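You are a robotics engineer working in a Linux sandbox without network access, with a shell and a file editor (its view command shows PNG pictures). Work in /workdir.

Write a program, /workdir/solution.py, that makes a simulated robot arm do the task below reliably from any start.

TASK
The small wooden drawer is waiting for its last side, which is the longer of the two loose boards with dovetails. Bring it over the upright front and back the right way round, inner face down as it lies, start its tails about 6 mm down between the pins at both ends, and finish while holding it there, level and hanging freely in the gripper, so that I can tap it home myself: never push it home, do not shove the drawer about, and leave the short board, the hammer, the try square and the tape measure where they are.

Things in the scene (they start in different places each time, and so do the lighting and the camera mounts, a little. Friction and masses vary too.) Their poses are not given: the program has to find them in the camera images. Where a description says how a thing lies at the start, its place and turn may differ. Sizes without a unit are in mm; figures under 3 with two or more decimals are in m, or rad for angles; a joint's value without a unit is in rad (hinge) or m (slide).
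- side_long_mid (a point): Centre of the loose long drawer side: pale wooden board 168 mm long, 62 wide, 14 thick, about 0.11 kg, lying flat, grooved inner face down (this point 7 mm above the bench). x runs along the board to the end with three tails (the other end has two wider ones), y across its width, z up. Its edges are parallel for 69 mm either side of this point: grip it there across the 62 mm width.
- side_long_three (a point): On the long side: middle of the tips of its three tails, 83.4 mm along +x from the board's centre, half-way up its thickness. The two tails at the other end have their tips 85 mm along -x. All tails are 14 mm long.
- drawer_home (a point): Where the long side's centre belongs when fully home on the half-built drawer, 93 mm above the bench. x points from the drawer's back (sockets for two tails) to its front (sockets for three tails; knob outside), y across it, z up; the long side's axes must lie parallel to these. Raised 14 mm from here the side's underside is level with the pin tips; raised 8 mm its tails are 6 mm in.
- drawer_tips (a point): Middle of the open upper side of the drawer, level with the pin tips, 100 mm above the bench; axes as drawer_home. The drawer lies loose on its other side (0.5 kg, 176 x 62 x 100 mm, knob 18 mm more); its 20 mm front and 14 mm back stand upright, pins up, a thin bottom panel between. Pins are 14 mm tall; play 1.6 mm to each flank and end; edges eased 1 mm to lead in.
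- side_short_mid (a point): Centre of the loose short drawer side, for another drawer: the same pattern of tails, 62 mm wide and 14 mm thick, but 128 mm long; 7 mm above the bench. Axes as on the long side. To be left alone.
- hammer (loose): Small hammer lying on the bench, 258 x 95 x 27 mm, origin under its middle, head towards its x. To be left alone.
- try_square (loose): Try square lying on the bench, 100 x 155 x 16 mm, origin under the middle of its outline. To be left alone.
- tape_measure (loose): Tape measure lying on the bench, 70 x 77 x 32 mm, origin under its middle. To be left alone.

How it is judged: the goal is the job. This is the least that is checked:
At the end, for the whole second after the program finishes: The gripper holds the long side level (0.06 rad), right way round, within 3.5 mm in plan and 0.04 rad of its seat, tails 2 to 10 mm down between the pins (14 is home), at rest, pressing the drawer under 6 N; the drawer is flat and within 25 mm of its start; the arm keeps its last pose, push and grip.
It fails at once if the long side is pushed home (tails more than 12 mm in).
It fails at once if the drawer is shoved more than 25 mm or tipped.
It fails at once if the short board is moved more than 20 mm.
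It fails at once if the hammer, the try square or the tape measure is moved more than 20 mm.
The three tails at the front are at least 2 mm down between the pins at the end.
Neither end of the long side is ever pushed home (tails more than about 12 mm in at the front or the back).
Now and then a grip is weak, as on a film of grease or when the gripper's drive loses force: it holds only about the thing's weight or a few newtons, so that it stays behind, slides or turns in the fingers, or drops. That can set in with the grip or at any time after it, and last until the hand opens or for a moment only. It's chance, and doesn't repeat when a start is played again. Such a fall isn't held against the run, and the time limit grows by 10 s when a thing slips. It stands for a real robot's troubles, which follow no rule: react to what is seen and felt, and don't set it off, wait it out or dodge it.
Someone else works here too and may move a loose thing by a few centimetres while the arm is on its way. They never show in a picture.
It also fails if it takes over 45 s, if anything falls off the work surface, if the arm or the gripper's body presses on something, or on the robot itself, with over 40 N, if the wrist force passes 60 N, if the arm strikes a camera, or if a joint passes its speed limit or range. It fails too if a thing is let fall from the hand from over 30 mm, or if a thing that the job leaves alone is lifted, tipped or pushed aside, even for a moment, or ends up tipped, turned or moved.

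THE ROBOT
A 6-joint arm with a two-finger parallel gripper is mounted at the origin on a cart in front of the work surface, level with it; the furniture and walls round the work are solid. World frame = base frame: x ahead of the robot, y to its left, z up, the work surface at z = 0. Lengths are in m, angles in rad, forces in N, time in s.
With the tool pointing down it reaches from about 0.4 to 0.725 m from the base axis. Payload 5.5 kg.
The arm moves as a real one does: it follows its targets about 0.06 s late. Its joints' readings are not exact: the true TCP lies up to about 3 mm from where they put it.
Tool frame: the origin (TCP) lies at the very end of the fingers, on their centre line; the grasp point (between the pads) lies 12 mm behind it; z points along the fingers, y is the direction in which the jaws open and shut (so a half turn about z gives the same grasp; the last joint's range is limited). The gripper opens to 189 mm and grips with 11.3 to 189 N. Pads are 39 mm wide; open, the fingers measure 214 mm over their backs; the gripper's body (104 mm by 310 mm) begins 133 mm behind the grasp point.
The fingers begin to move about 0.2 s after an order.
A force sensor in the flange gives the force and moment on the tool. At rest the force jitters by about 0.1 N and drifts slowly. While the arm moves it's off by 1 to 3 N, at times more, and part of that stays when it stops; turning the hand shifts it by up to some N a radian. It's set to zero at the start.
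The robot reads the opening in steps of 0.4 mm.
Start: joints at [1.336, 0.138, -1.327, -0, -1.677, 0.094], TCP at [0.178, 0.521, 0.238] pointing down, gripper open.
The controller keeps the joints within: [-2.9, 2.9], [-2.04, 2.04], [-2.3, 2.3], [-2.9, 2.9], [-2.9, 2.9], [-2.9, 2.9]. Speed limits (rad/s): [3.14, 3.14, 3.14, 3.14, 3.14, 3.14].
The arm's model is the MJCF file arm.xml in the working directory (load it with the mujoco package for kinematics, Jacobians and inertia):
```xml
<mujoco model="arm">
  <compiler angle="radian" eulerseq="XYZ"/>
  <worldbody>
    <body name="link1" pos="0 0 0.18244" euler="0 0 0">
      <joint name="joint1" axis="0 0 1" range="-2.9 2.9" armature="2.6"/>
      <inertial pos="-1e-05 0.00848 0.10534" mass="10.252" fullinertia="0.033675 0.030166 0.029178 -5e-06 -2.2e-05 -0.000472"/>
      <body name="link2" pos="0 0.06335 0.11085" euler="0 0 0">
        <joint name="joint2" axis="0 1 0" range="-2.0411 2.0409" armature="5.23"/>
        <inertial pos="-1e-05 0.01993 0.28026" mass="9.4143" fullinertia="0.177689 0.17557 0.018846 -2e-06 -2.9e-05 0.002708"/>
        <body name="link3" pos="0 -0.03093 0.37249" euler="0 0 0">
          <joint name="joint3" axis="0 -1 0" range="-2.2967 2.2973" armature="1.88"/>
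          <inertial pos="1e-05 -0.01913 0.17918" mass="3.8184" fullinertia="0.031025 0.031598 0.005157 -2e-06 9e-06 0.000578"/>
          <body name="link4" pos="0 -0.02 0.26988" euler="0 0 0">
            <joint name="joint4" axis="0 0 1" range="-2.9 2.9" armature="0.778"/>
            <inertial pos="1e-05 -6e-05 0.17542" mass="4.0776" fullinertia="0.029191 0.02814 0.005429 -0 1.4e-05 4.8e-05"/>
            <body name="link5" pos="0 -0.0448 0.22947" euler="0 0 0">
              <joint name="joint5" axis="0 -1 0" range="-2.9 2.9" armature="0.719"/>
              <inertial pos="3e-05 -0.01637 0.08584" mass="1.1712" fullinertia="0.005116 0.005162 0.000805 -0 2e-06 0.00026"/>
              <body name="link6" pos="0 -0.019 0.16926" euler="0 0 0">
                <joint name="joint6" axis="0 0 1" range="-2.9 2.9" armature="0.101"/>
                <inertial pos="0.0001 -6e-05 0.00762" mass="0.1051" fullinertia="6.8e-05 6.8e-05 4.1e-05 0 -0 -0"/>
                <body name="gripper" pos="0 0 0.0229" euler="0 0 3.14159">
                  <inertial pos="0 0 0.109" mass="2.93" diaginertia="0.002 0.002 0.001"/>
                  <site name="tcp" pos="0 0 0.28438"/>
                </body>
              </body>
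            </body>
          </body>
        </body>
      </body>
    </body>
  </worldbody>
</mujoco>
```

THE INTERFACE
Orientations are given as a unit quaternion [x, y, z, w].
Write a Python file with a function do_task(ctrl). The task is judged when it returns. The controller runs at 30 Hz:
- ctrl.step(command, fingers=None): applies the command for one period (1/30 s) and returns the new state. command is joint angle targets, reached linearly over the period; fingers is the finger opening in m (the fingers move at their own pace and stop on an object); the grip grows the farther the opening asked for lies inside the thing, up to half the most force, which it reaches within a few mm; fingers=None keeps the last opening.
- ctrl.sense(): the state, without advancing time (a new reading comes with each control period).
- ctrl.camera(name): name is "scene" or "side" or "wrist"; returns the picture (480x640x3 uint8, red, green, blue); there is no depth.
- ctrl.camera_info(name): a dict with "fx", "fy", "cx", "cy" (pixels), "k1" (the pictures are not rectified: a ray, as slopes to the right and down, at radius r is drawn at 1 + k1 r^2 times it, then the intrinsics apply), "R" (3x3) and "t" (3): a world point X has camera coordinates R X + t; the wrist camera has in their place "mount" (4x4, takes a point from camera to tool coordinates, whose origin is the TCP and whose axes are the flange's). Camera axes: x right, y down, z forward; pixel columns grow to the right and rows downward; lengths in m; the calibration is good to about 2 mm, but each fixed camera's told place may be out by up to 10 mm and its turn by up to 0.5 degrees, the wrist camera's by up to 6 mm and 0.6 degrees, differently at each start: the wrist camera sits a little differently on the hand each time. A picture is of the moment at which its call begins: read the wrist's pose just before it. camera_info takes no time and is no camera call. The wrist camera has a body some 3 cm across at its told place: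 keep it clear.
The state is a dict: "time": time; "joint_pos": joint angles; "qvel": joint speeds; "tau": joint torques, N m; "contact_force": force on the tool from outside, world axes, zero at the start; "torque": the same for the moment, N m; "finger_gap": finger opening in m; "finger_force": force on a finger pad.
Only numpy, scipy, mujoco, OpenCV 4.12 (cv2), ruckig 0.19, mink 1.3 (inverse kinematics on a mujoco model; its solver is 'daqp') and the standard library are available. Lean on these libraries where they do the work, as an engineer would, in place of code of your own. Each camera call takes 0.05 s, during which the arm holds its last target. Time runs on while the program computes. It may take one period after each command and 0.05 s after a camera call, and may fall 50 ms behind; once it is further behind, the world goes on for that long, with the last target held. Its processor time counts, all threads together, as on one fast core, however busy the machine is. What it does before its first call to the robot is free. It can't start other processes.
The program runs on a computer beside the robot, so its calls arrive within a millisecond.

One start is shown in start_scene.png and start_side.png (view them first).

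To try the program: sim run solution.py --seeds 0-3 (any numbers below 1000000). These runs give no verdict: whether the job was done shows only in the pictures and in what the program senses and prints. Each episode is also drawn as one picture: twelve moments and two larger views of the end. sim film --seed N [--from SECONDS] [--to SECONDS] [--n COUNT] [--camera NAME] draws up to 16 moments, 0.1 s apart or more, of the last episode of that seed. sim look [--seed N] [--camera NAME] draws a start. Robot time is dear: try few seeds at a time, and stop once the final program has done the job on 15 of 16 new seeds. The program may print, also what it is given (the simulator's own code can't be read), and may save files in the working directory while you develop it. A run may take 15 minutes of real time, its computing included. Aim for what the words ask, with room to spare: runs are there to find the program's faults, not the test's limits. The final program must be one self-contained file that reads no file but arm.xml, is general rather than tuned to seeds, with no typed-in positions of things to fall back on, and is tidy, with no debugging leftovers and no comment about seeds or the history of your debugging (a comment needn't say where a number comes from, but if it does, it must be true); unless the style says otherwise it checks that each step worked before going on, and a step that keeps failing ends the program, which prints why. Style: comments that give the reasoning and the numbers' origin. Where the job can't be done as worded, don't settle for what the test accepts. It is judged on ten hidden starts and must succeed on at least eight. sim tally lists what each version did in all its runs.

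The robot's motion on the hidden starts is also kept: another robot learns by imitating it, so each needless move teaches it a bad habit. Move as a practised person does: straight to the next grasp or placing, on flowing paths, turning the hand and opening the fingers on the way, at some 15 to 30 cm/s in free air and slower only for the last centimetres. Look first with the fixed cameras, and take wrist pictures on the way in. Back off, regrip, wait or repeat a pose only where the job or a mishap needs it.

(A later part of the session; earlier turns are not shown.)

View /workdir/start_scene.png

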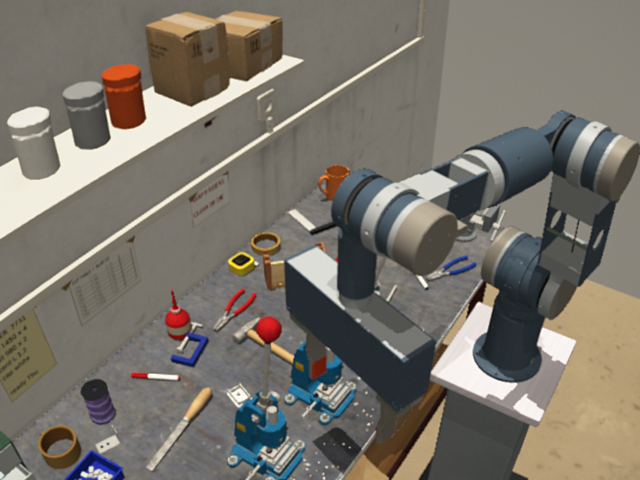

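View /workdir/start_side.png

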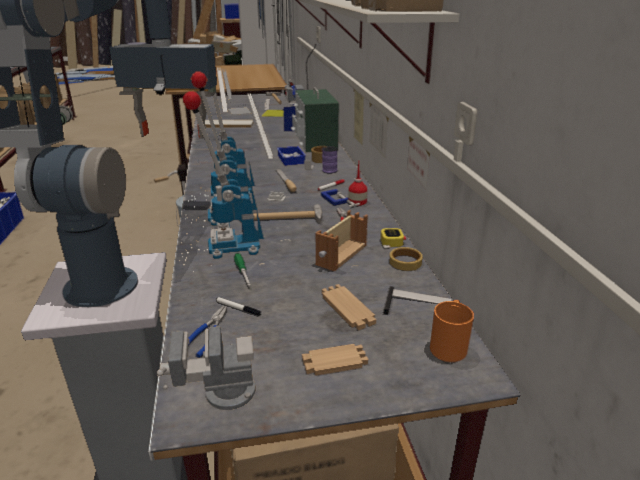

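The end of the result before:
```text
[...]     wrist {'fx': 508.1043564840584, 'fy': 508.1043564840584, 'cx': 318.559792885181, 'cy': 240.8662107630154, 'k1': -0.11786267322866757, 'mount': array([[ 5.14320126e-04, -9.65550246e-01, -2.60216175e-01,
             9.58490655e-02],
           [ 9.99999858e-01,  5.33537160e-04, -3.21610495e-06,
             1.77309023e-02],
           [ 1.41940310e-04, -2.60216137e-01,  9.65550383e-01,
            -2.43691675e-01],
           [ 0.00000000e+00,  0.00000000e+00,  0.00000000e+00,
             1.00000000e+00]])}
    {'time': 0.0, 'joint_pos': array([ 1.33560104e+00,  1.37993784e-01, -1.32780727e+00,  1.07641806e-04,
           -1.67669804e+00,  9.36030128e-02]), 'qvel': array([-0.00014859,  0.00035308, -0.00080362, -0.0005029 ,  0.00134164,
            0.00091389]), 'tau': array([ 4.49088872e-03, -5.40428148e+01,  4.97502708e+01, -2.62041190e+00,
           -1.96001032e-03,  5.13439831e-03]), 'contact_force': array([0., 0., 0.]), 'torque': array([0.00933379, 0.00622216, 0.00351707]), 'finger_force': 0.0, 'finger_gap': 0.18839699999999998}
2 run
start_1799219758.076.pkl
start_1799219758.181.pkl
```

```bash
cd /workdir; cat > dev/u.py <<'E'
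import pickle,glob,numpy as np,cv2,mujoco
def proj(info,X,R=None,t=None):
    R=info['R'] if R is None else R; t=info['t'] if t is None else t
    P=np.asarray(X)@R.T+t; s=P[...,:2]/P[...,2:]; s=s*(1+info['k1']*(s**2).sum(-1,keepdims=True))
    return s*[info['fx'],info['fy']]+[info['cx'],info['cy']]
def ray(info,uv):
    d=(np.array(uv,float)-[info['cx'],info['cy']])/[info['fx'],info['fy']]; s=d.copy()
    for _ in range(20): s=d/(1+info['k1']*(s@s))
    v=info['R'].T@np.r_[s,1]; return -info['R'].T@info['t'],v/np.linalg.norm(v)
def tri(rs):
    A=sum(np.eye(3)-np.outer(v,v) for o,v in rs); b=sum((np.eye(3)-np.outer(v,v))@o for o,v in rs); return np.linalg.solve(A,b)
def onz(info,uv,z=0):
    o,v=ray(info,uv); return o+v*(z-o[2])/v[2]
E
cat > dev/a.py <<'E'
from u import *
d=pickle.load(open(sorted(glob.glob('data/start*'))[0],'rb'))
S,C=d['side'][1],d['scene'][1]
print(-S['R'].T@S['t'],-C['R'].T@C['t'])
for a,b in [((189,76),(268,329))],[((183,96),(268,329))]: 
  for a,b in [a] if 0 else []: pass
E
cat > dev/a.py <<'E'
from u import *
d=pickle.load(open(sorted(glob.glob('data/start*'))[0],'rb'))
S,C=d['side'][1],d['scene'][1]
print(-S['R'].T@S['t'],-C['R'].T@C['t'])
for a in [(189,76),(183,96)]:
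    X=tri([ray(S,a),ray(C,(268,329))]); print(X,proj(S,X),proj(C,X))
for n,uv in dict(cornerR=(513,380),cornerL=(152,443),mug=(446,340),vise=(228,380),press1=(228,240),drawer=(314,265),short=(320,298),long=(330,372),tape=(400,255),wall=(440,270)).items(): print(n,onz(S,uv))
xs,ys=np.meshgrid(np.arange(0.1,1.0,0.001),np.arange(0.9,-0.6,-0.001))
X=np.stack([xs,ys,0*xs],-1)
o=[]
for n in('side','scene'):
    uv=proj(d[n][1],X).astype('f4'); o.append(cv2.remap(d[n][0],uv[...,0],uv[...,1],cv2.INTER_CUBIC))
cv2.imwrite('m.png',np.hstack(o)[...,::-1])
cv2.imwrite('m2.png',cv2.resize(d['side'][0][40:440,100:520,::-1],None,fx=3,fy=3,interpolation=cv2.INTER_CUBIC))
m=mujoco.MjModel.from_xml_path('arm.xml');dd=mujoco.MjData(m);dd.qpos[:]=d['state']['joint_pos'];mujoco.mj_kinematics(m,dd);print(dd.site_xpos,dd.site_xmat.reshape(3,3))
E
PYTHONPATH=dev python dev/a.py
```

View /workdir/m.png

View /workdir/m2.png

```text
Traceback (most recent call last):
  File "/workdir/dev/a.py", line 1, in <module>
    from u import *
  File "/workdir/dev/u.py", line 1, in <module>
    import pickle,glob,numpy as np,cv2,mujoco
ModuleNotFoundError: No module named 'cv2'
```

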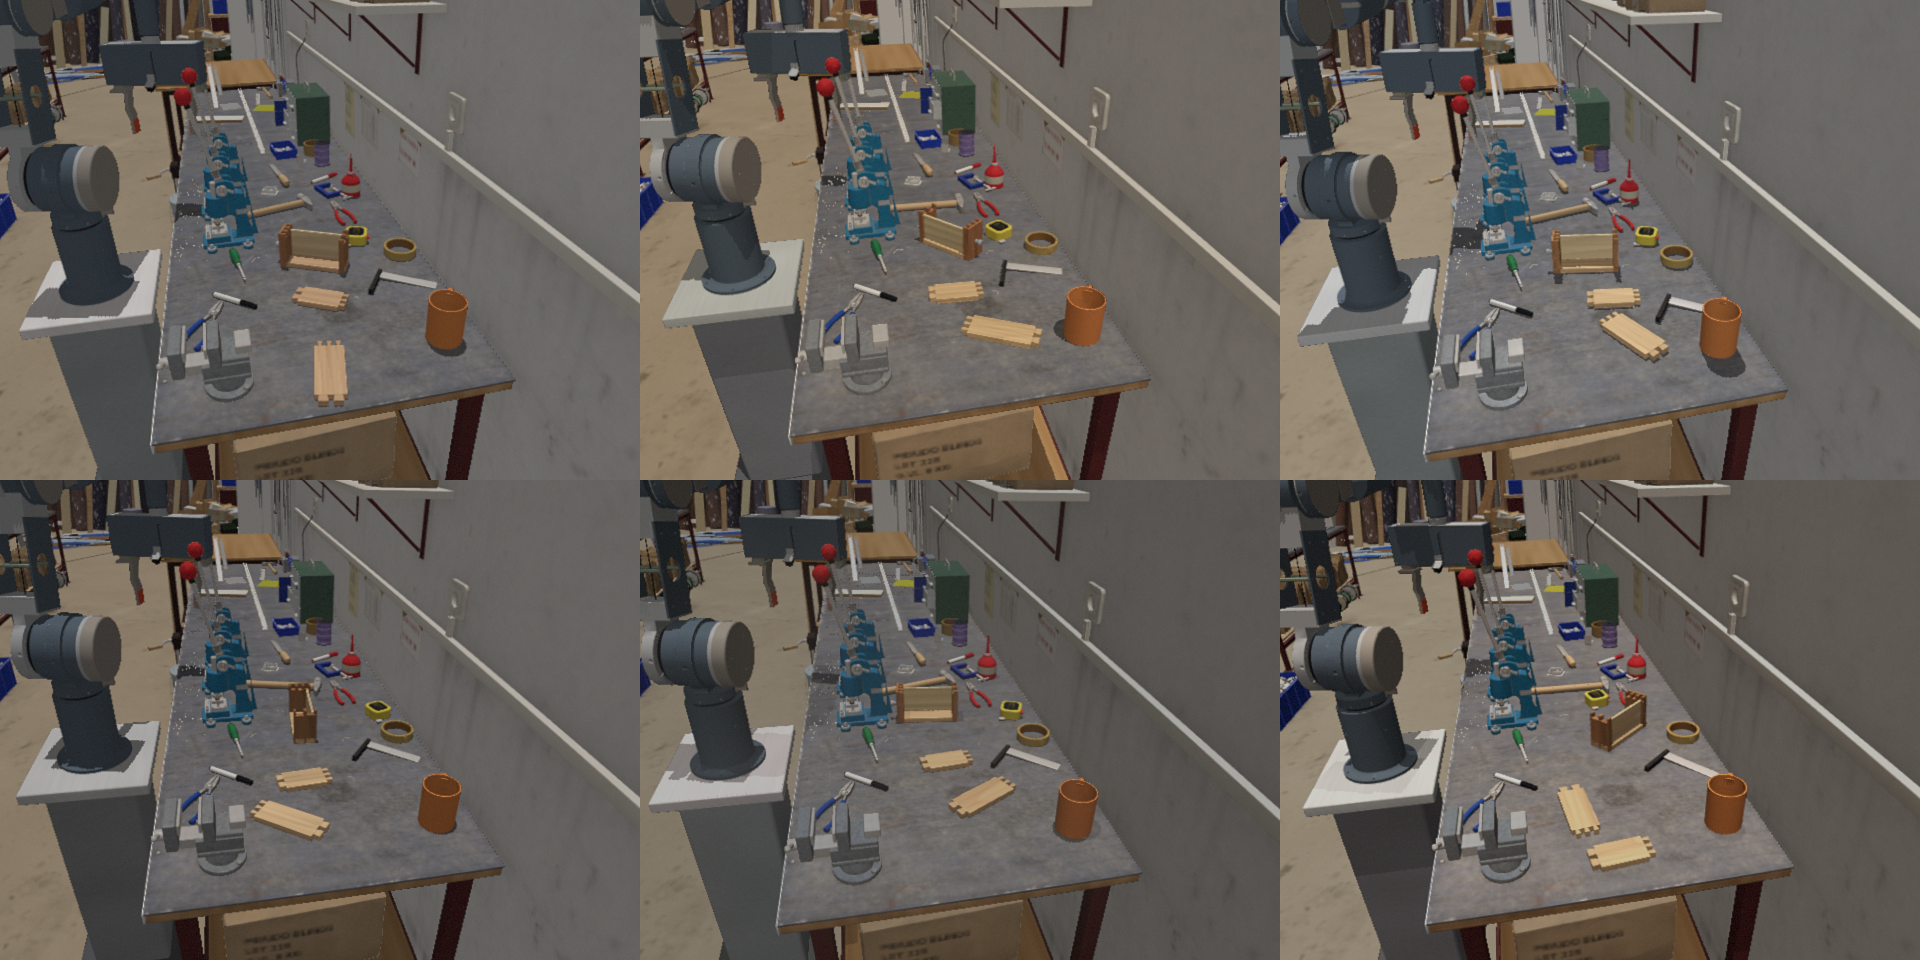

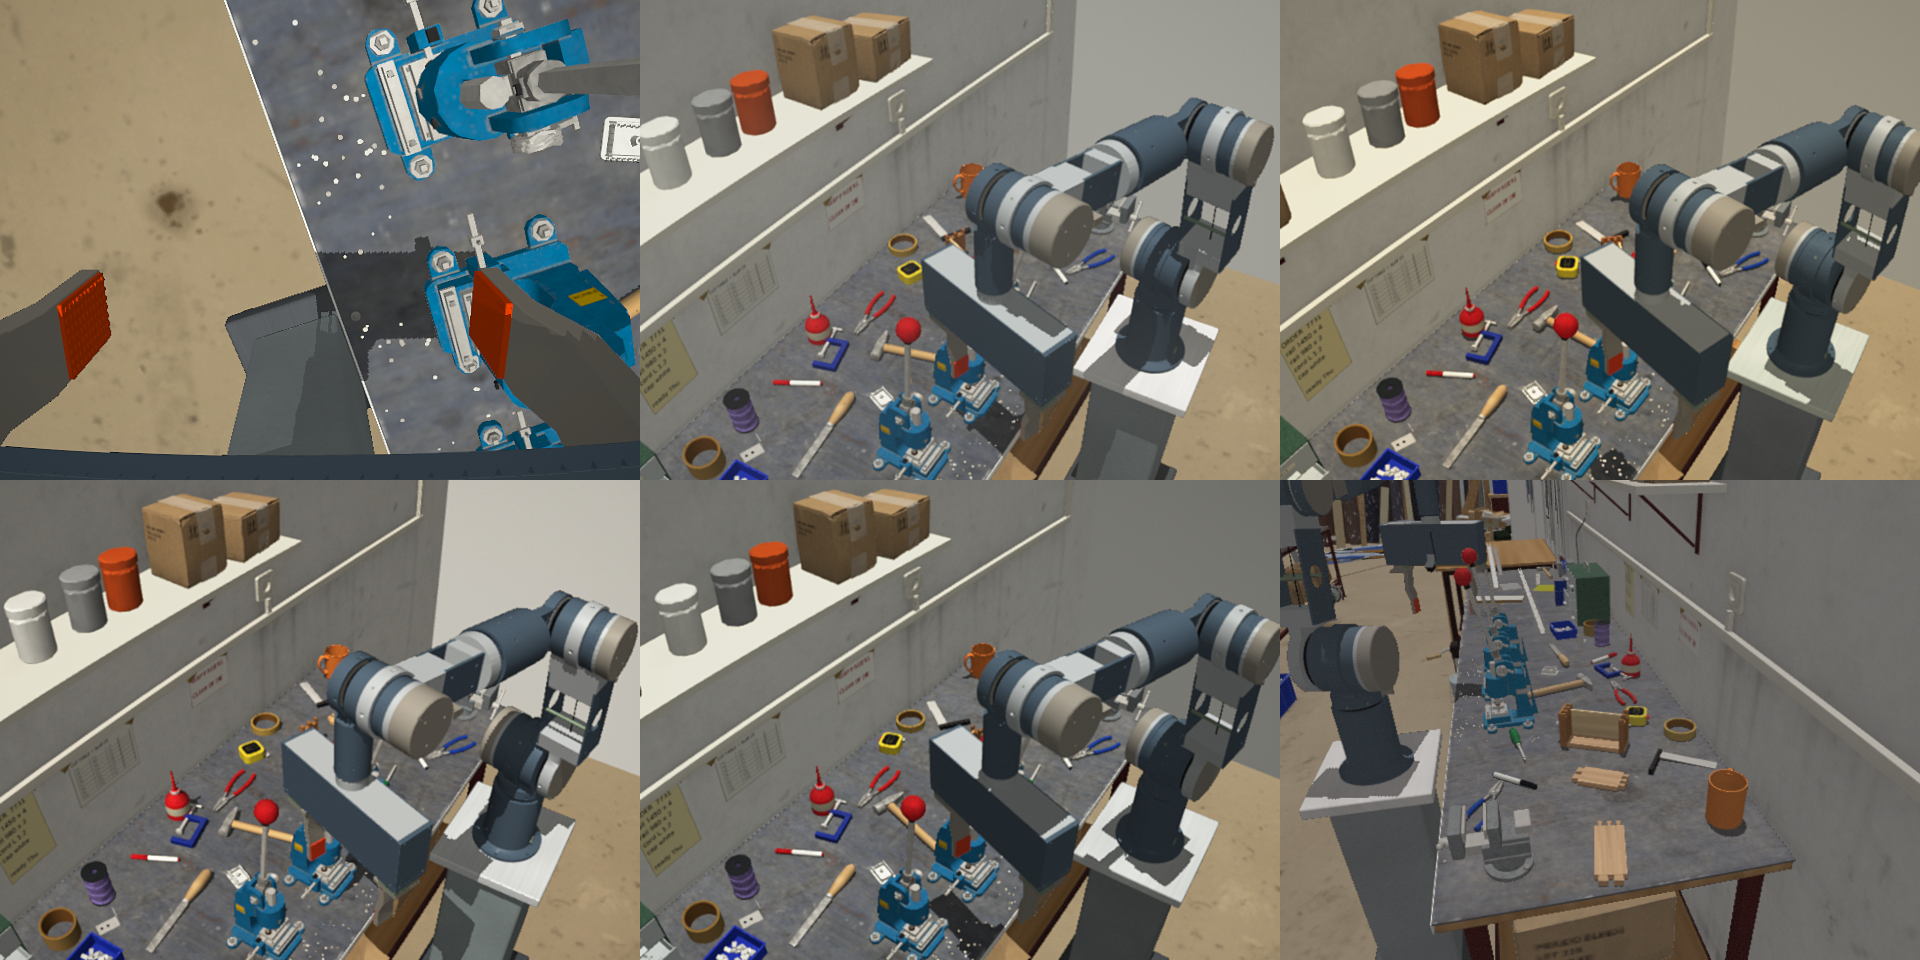

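```bash
cd /workdir; python dev/a.py
```

View /workdir/m.png

View /workdir/m2.png

```text
[ 0.3817755  -1.18366651  0.73333887] [-0.19598272  1.23140543  1.24238367]
[0.30836814 0.59296908 0.38004991] [201.21560214  67.94683727] [290.08745032 344.18262083]
[0.306488   0.56158588 0.3355826 ] [202.18933066  83.64999354] [301.65383469 350.52959912]
cornerR [ 8.66102524e-01 -5.65911967e-01  1.11022302e-16]
cornerL [ 1.90812611e-01 -5.72790028e-01  1.11022302e-16]
mug [ 0.78380044 -0.43001305  0.        ]
vise [ 0.3247203 -0.4503924  0.       ]
press1 [0.34228844 0.09417632 0.        ]
drawer [ 0.55993004 -0.08505067  0.        ]
short [ 0.54893714 -0.22844795  0.        ]
long [ 0.52361129 -0.46960865  0.        ]
tape [ 0.79537896 -0.08600216  0.        ]
wall [ 0.87308266 -0.17693381  0.        ]
[[0.17747973 0.52037511 0.23802558]] [[ 3.22892558e-01  9.46435574e-01 -3.15321195e-04]
 [ 9.46435187e-01 -3.22892711e-01 -8.56536914e-04]
 [-9.12471922e-04 -2.18616792e-05 -9.99999583e-01]]
```

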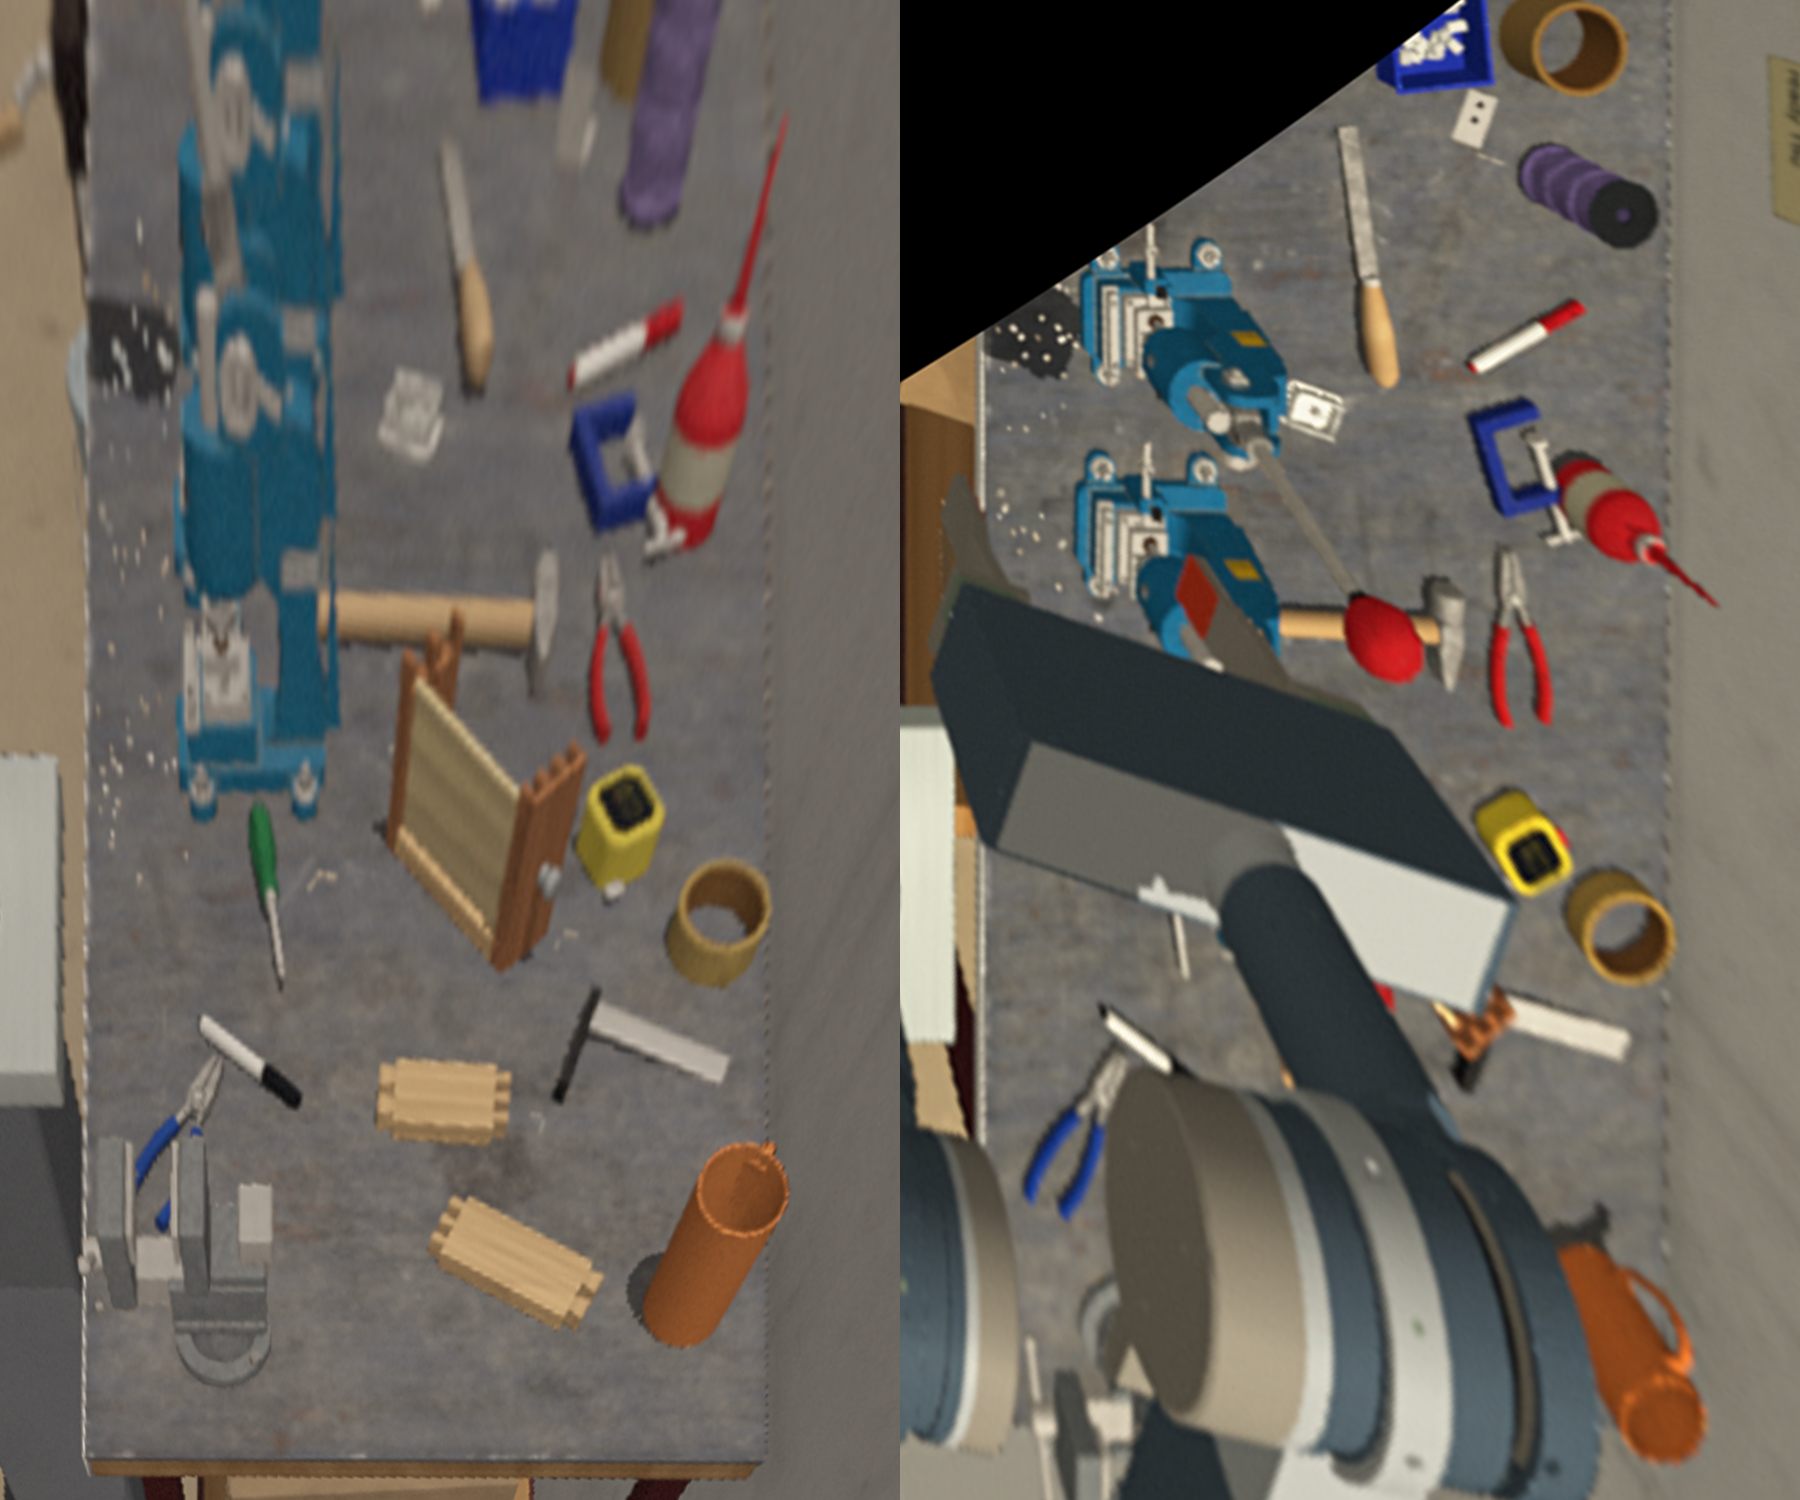

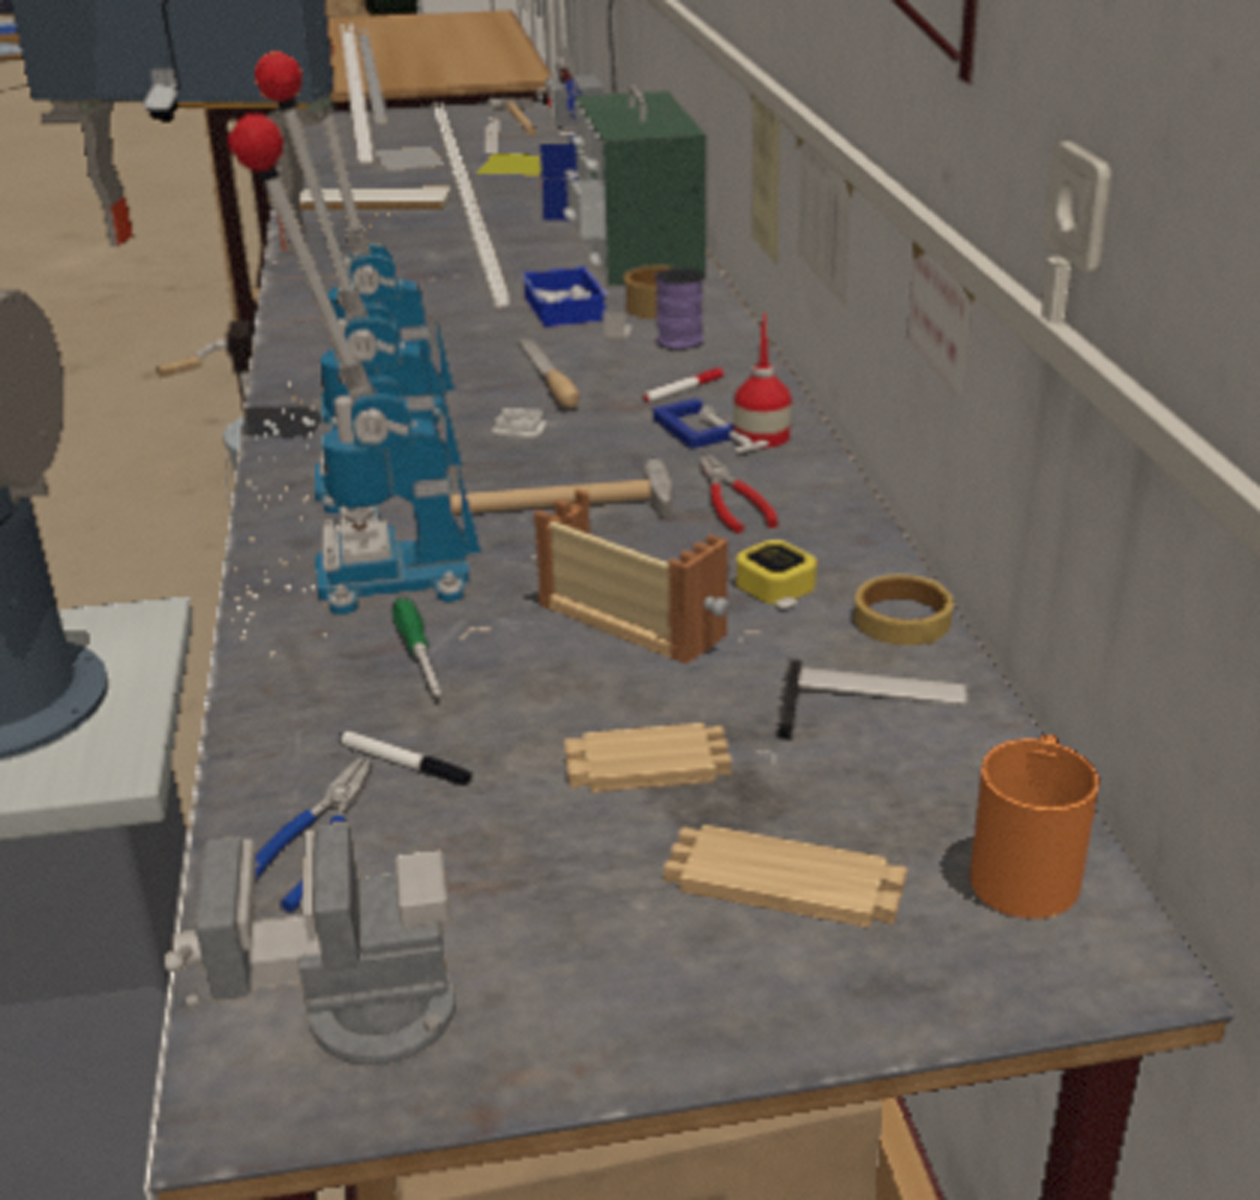

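```bash
cd /workdir; cat > dev/a.py <<'E'
from u import *
d=pickle.load(open(sorted(glob.glob('data/start*'))[0],'rb'))
S,C=d['side'][1],d['scene'][1]
for a,y in [((185.3,87.3),.14),((192.7,65.3),.36)]:
    o,v=ray(S,a); print(o+v*(y-o[1])/v[1])
o,v=ray(C,(285,326)); print(o+v*(.58-o[1])/v[1])
X=tri([ray(S,(450,3)),ray(C,(315,57))]); print('shelf',X,proj(S,X),proj(C,X))
E
python dev/a.py
cat > dev/probe1.py <<'E'
import pickle, numpy as np, time, mujoco
from scipy.spatial.transform import Rotation as Ro
m=mujoco.MjModel.from_xml_path('arm.xml');d=mujoco.MjData(m)
def fk(q):
    d.qpos[:]=q;mujoco.mj_kinematics(m,d);mujoco.mj_comPos(m,d);return d.site_xpos[0].copy(),d.site_xmat[0].reshape(3,3).copy()
def ik(p,q):
    c,s=np.cos(p[3]),np.sin(p[3]);R=np.array([[c,s,0],[s,-c,0],[0,0,-1]]);q=q.copy();J=np.zeros((6,6))
    for _ in range(4):
        x,r=fk(q);mujoco.mj_jacSite(m,d,J[:3],J[3:],0)
        q+=np.linalg.solve(J,np.r_[p[:3]-x,Ro.from_matrix(R@r.T).as_rotvec()])
    return q
def do_task(ctrl):
    q=ctrl.sense()['joint_pos'].copy();p=np.r_[fk(q)[0],q[0]-q[5]];shots=[];log=[]
    def shot(c='wrist',tag=''):
        s=ctrl.sense();shots.append(dict(cam=c,s=s,img=ctrl.camera(c),info=ctrl.camera_info(c),tag=tag))
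    def go(g,T,f=None,snap=(),end=True):
        nonlocal q,p
        g=np.array(g);n=int(T*30)
        for i in range(1,n+1):
            u=i/n;q=ik(p+(g-p)*(10*u**3-15*u**4+6*u**5),q);log.append((q,ctrl.step(q,f)))
            if i in snap: shot(tag='moving')
        p=g
        if end:
            for i in range(6):log.append((q,ctrl.step(q,f)))
            shot()
    shot('side');shot('scene');shot()
    go([.17,.5,.44,1.24],1.2,.12)
    go([.5,.15,.42,1.24],2,.189)
    go([.55,0,.25,1.24],1.5,snap=(15,28))
    for y in (1.24,0,-1.3,-2.5):
        go([.57,0,.13,y],1.3)
    go([.50,0.0,.13,-2.5],.7);go([.64,-0.02,.13,-2.0],.9);go([.57,-.08,.13,-1.3],.9)
    go([.57,-.3,.2,-.5],1.3,snap=(20,));shot('side');shot('scene')
    for y in (-.5,1,-2.):
        go([.61,-.36,.05,y],1.8,.189)
    go([.61,-.36,.05,-2],.8,.1);go([.61,-.36,.05,-2],.8,.062)
    pickle.dump((shots,log),open('data/p1.pkl','wb'))
E
sim run dev/probe1.py --seeds 1
```

```text
[0.28218728 0.14       0.42537148]
[0.29499726 0.36       0.43521127]
[0.32748605 0.58       0.40539034]
shelf [ 0.79703158 -0.19676822  0.59721237] [437.64022571  23.92361627] [309.94209733  42.48585998]
seed 1: stopped at 4.48 s: the arm or the gripper's body pressed on something with over 40 N (gripper body/arm wrist3 on wall_shelf_c0) (4.48 s)
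  peaks (forces smoothed over 0.04 s; joint_speed as a share of its limit): {'wrist_N': 48.67, 'joint_speed': 0.31}
seed 1 drawn, picture: /workdir/pics/film_3_1.png
1 run
```

View /workdir/pics/film_3_1.png

```bash
cd /workdir; cat > dev/a.py <<'E'
from u import *
o=[]
for f in sorted(glob.glob('data/start*')):
    d=pickle.load(open(f,'rb')); print(d['side'][1]['t'],d['scene'][1]['t'])
    o.append(np.hstack([d['side'][0],d['scene'][0]]))
cv2.imwrite('m.png',cv2.resize(np.vstack(o)[...,::-1],None,fx=1.5,fy=1.5,interpolation=cv2.INTER_CUBIC))
E
python dev/a.py
```

View /workdir/m.png

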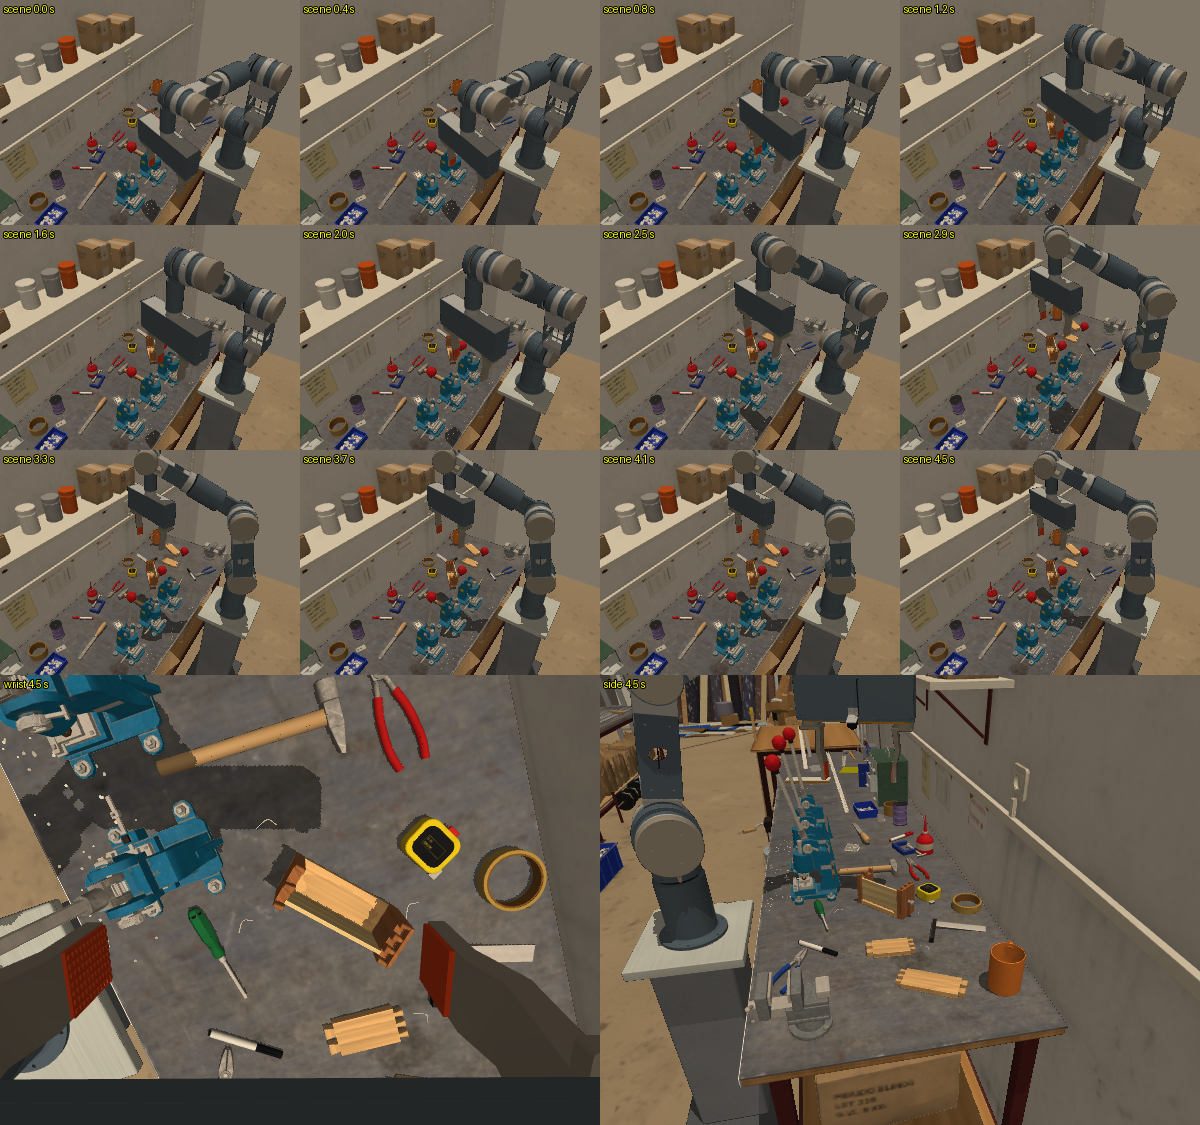

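```text
[-0.59711082  0.08728108  1.31165755] [0.51006996 0.27944141 1.66133286]
[-0.58855549  0.11981411  1.29897393] [0.45843395 0.26602194 1.66727561]
```

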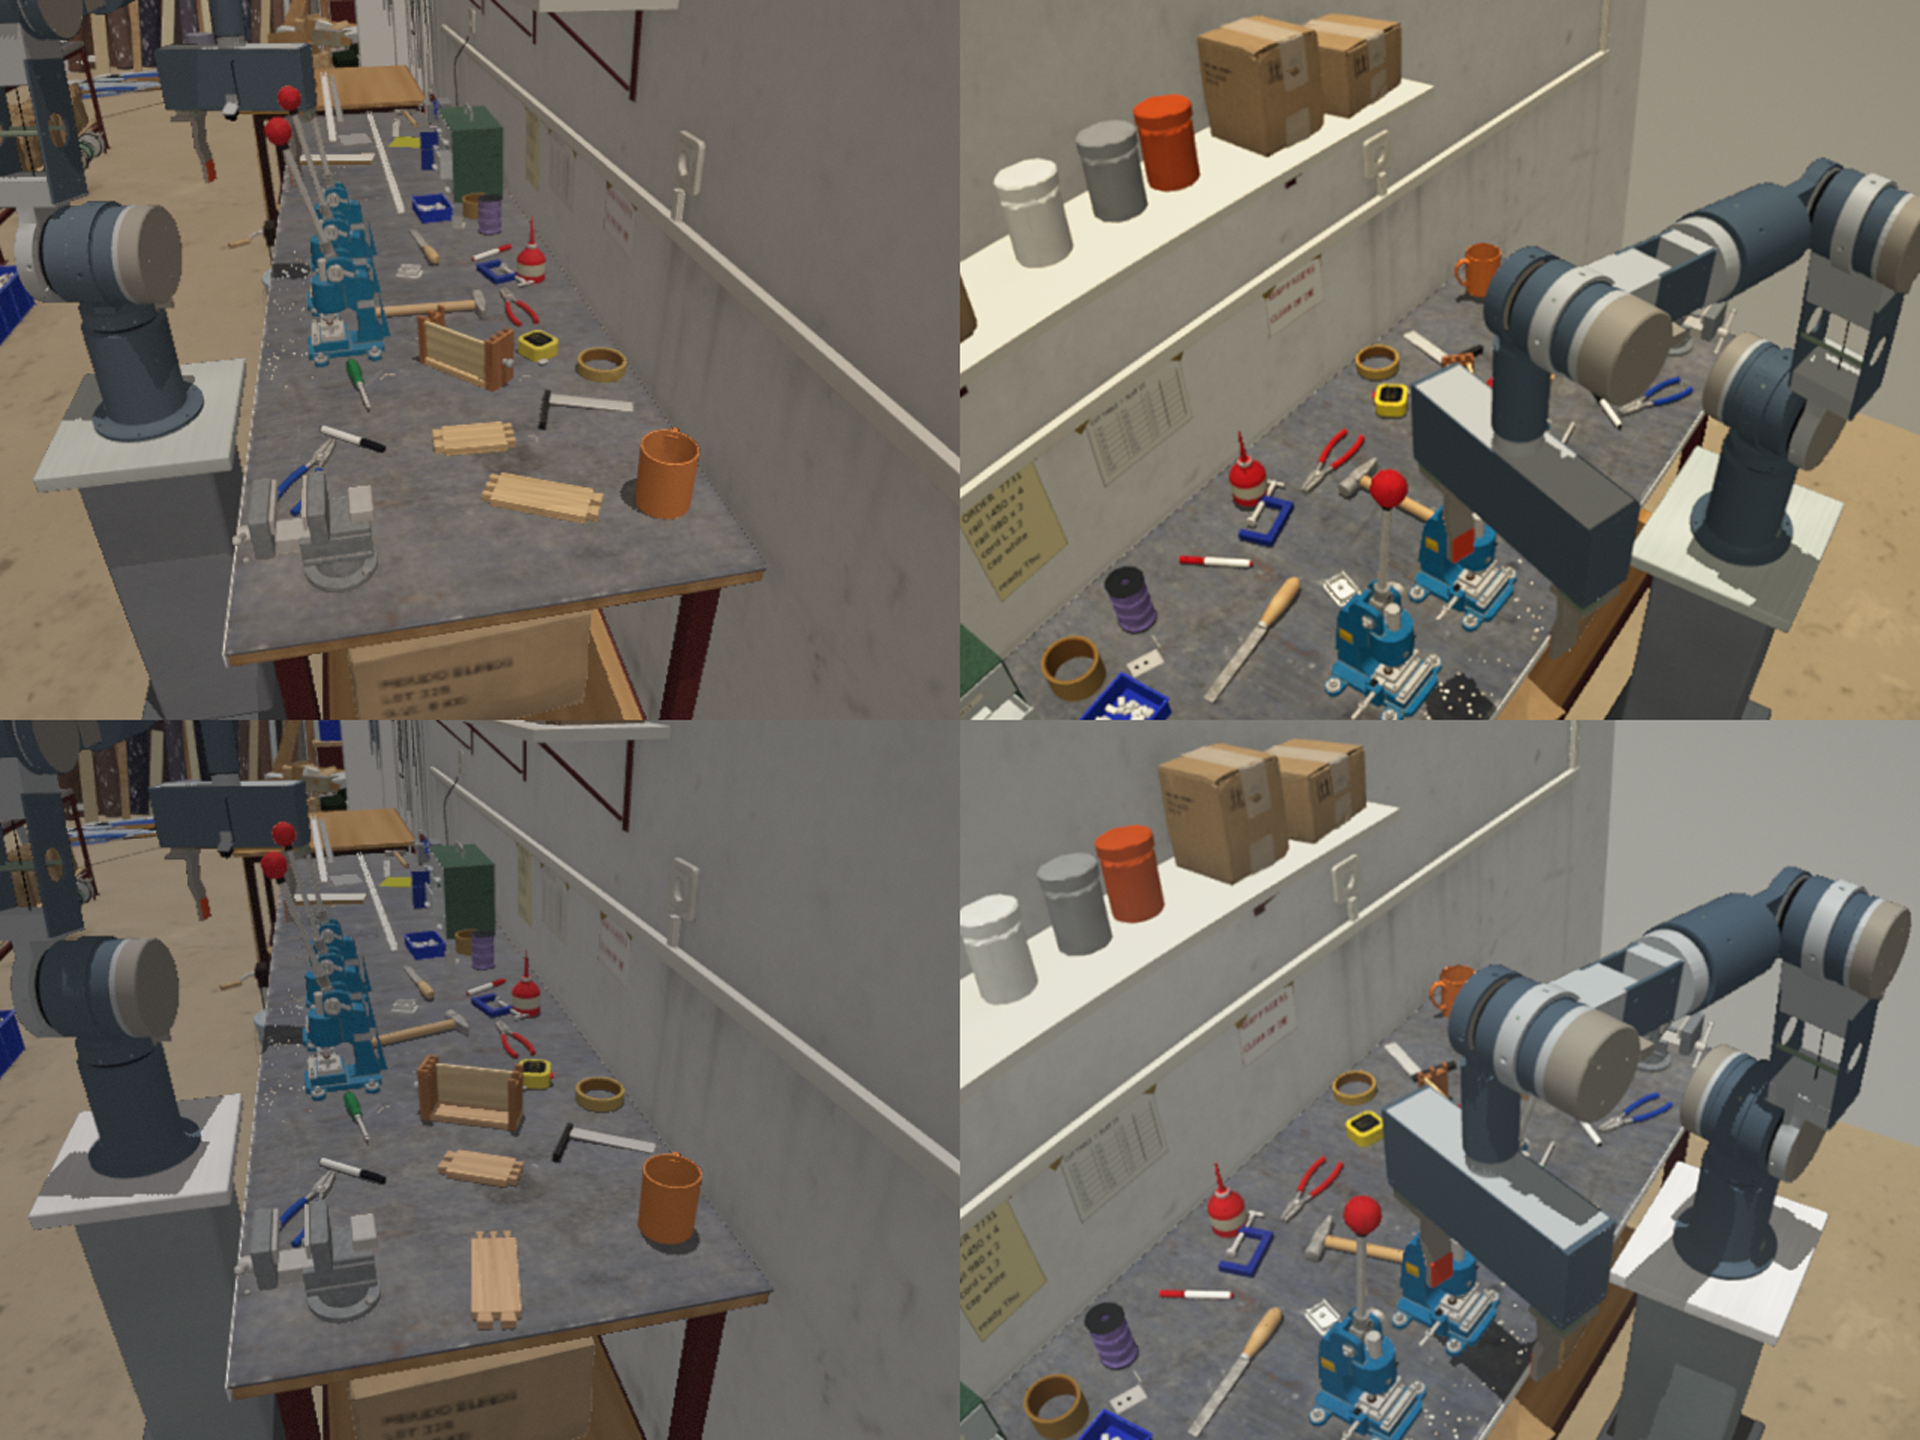

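```bash
cd /workdir; cat > dev/a.py <<'E'
from u import *
D=[pickle.load(open(f,'rb')) for f in sorted(glob.glob('data/start*'))]
S,C=D[1]['side'][1],D[1]['scene'][1]
X=tri([ray(S,(358,4)),ray(C,(292,58.7))]); print('shelf',X,proj(S,X),proj(C,X))
print(onz(C,(0,240),X[2]),onz(C,(150,143),X[2]))
W=dict(D[1]['wrist'][1])
for a,x in [((182.7,96.7),.27),((189,75.7),.27)]:
  for y in(.13,.15,.35,.37):
    o,v=ray(S,a); print(o+v*(y-o[1])/v[1])
# second knob just visible in scene seed1
S1,C1=D[0]['side'][1],D[0]['scene'][1]
X=tri([ray(S1,(185.3,87.3)),ray(C1,(353,255))]);print(X,proj(S1,X),proj(C1,X))
for y in (.57,.59,.61):
  o,v=ray(C1,(286,326)); print(o+v*(y-o[1])/v[1])
E
python dev/a.py; sim film --seed 1 --from 3.3 --to 3.4 --n 1 --camera scene;  sim film --seed 1 --from 3.3 --to 3.4 --n 1 --camera side
```

```text
shelf [ 0.66961488 -0.06179862  0.63290779] [356.21349659   7.39036995] [290.77022057  55.93693323]
[0.68171194 0.80780561 0.63290779] [0.67127975 0.44259763 0.63290779]
[0.27577661 0.13       0.43237205]
[0.27443687 0.15       0.42816519]
[0.26103949 0.35       0.38609651]
[0.25969975 0.37       0.38188964]
[0.29817263 0.13       0.48193796]
[0.29717268 0.15       0.47848309]
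[0.28717315 0.35       0.44393441]
[0.2861732  0.37       0.44047954]
[0.2981453  0.33609284 0.39430714] [195.47818019  81.4908068 ] [366.93203113 263.65807431]
[0.33317383 0.57       0.39382274]
[0.31717286 0.59       0.41948207]
[0.30117188 0.61       0.4451414 ]
picture: /workdir/pics/part_0_1.png
picture: /workdir/pics/part_1_1.png
```

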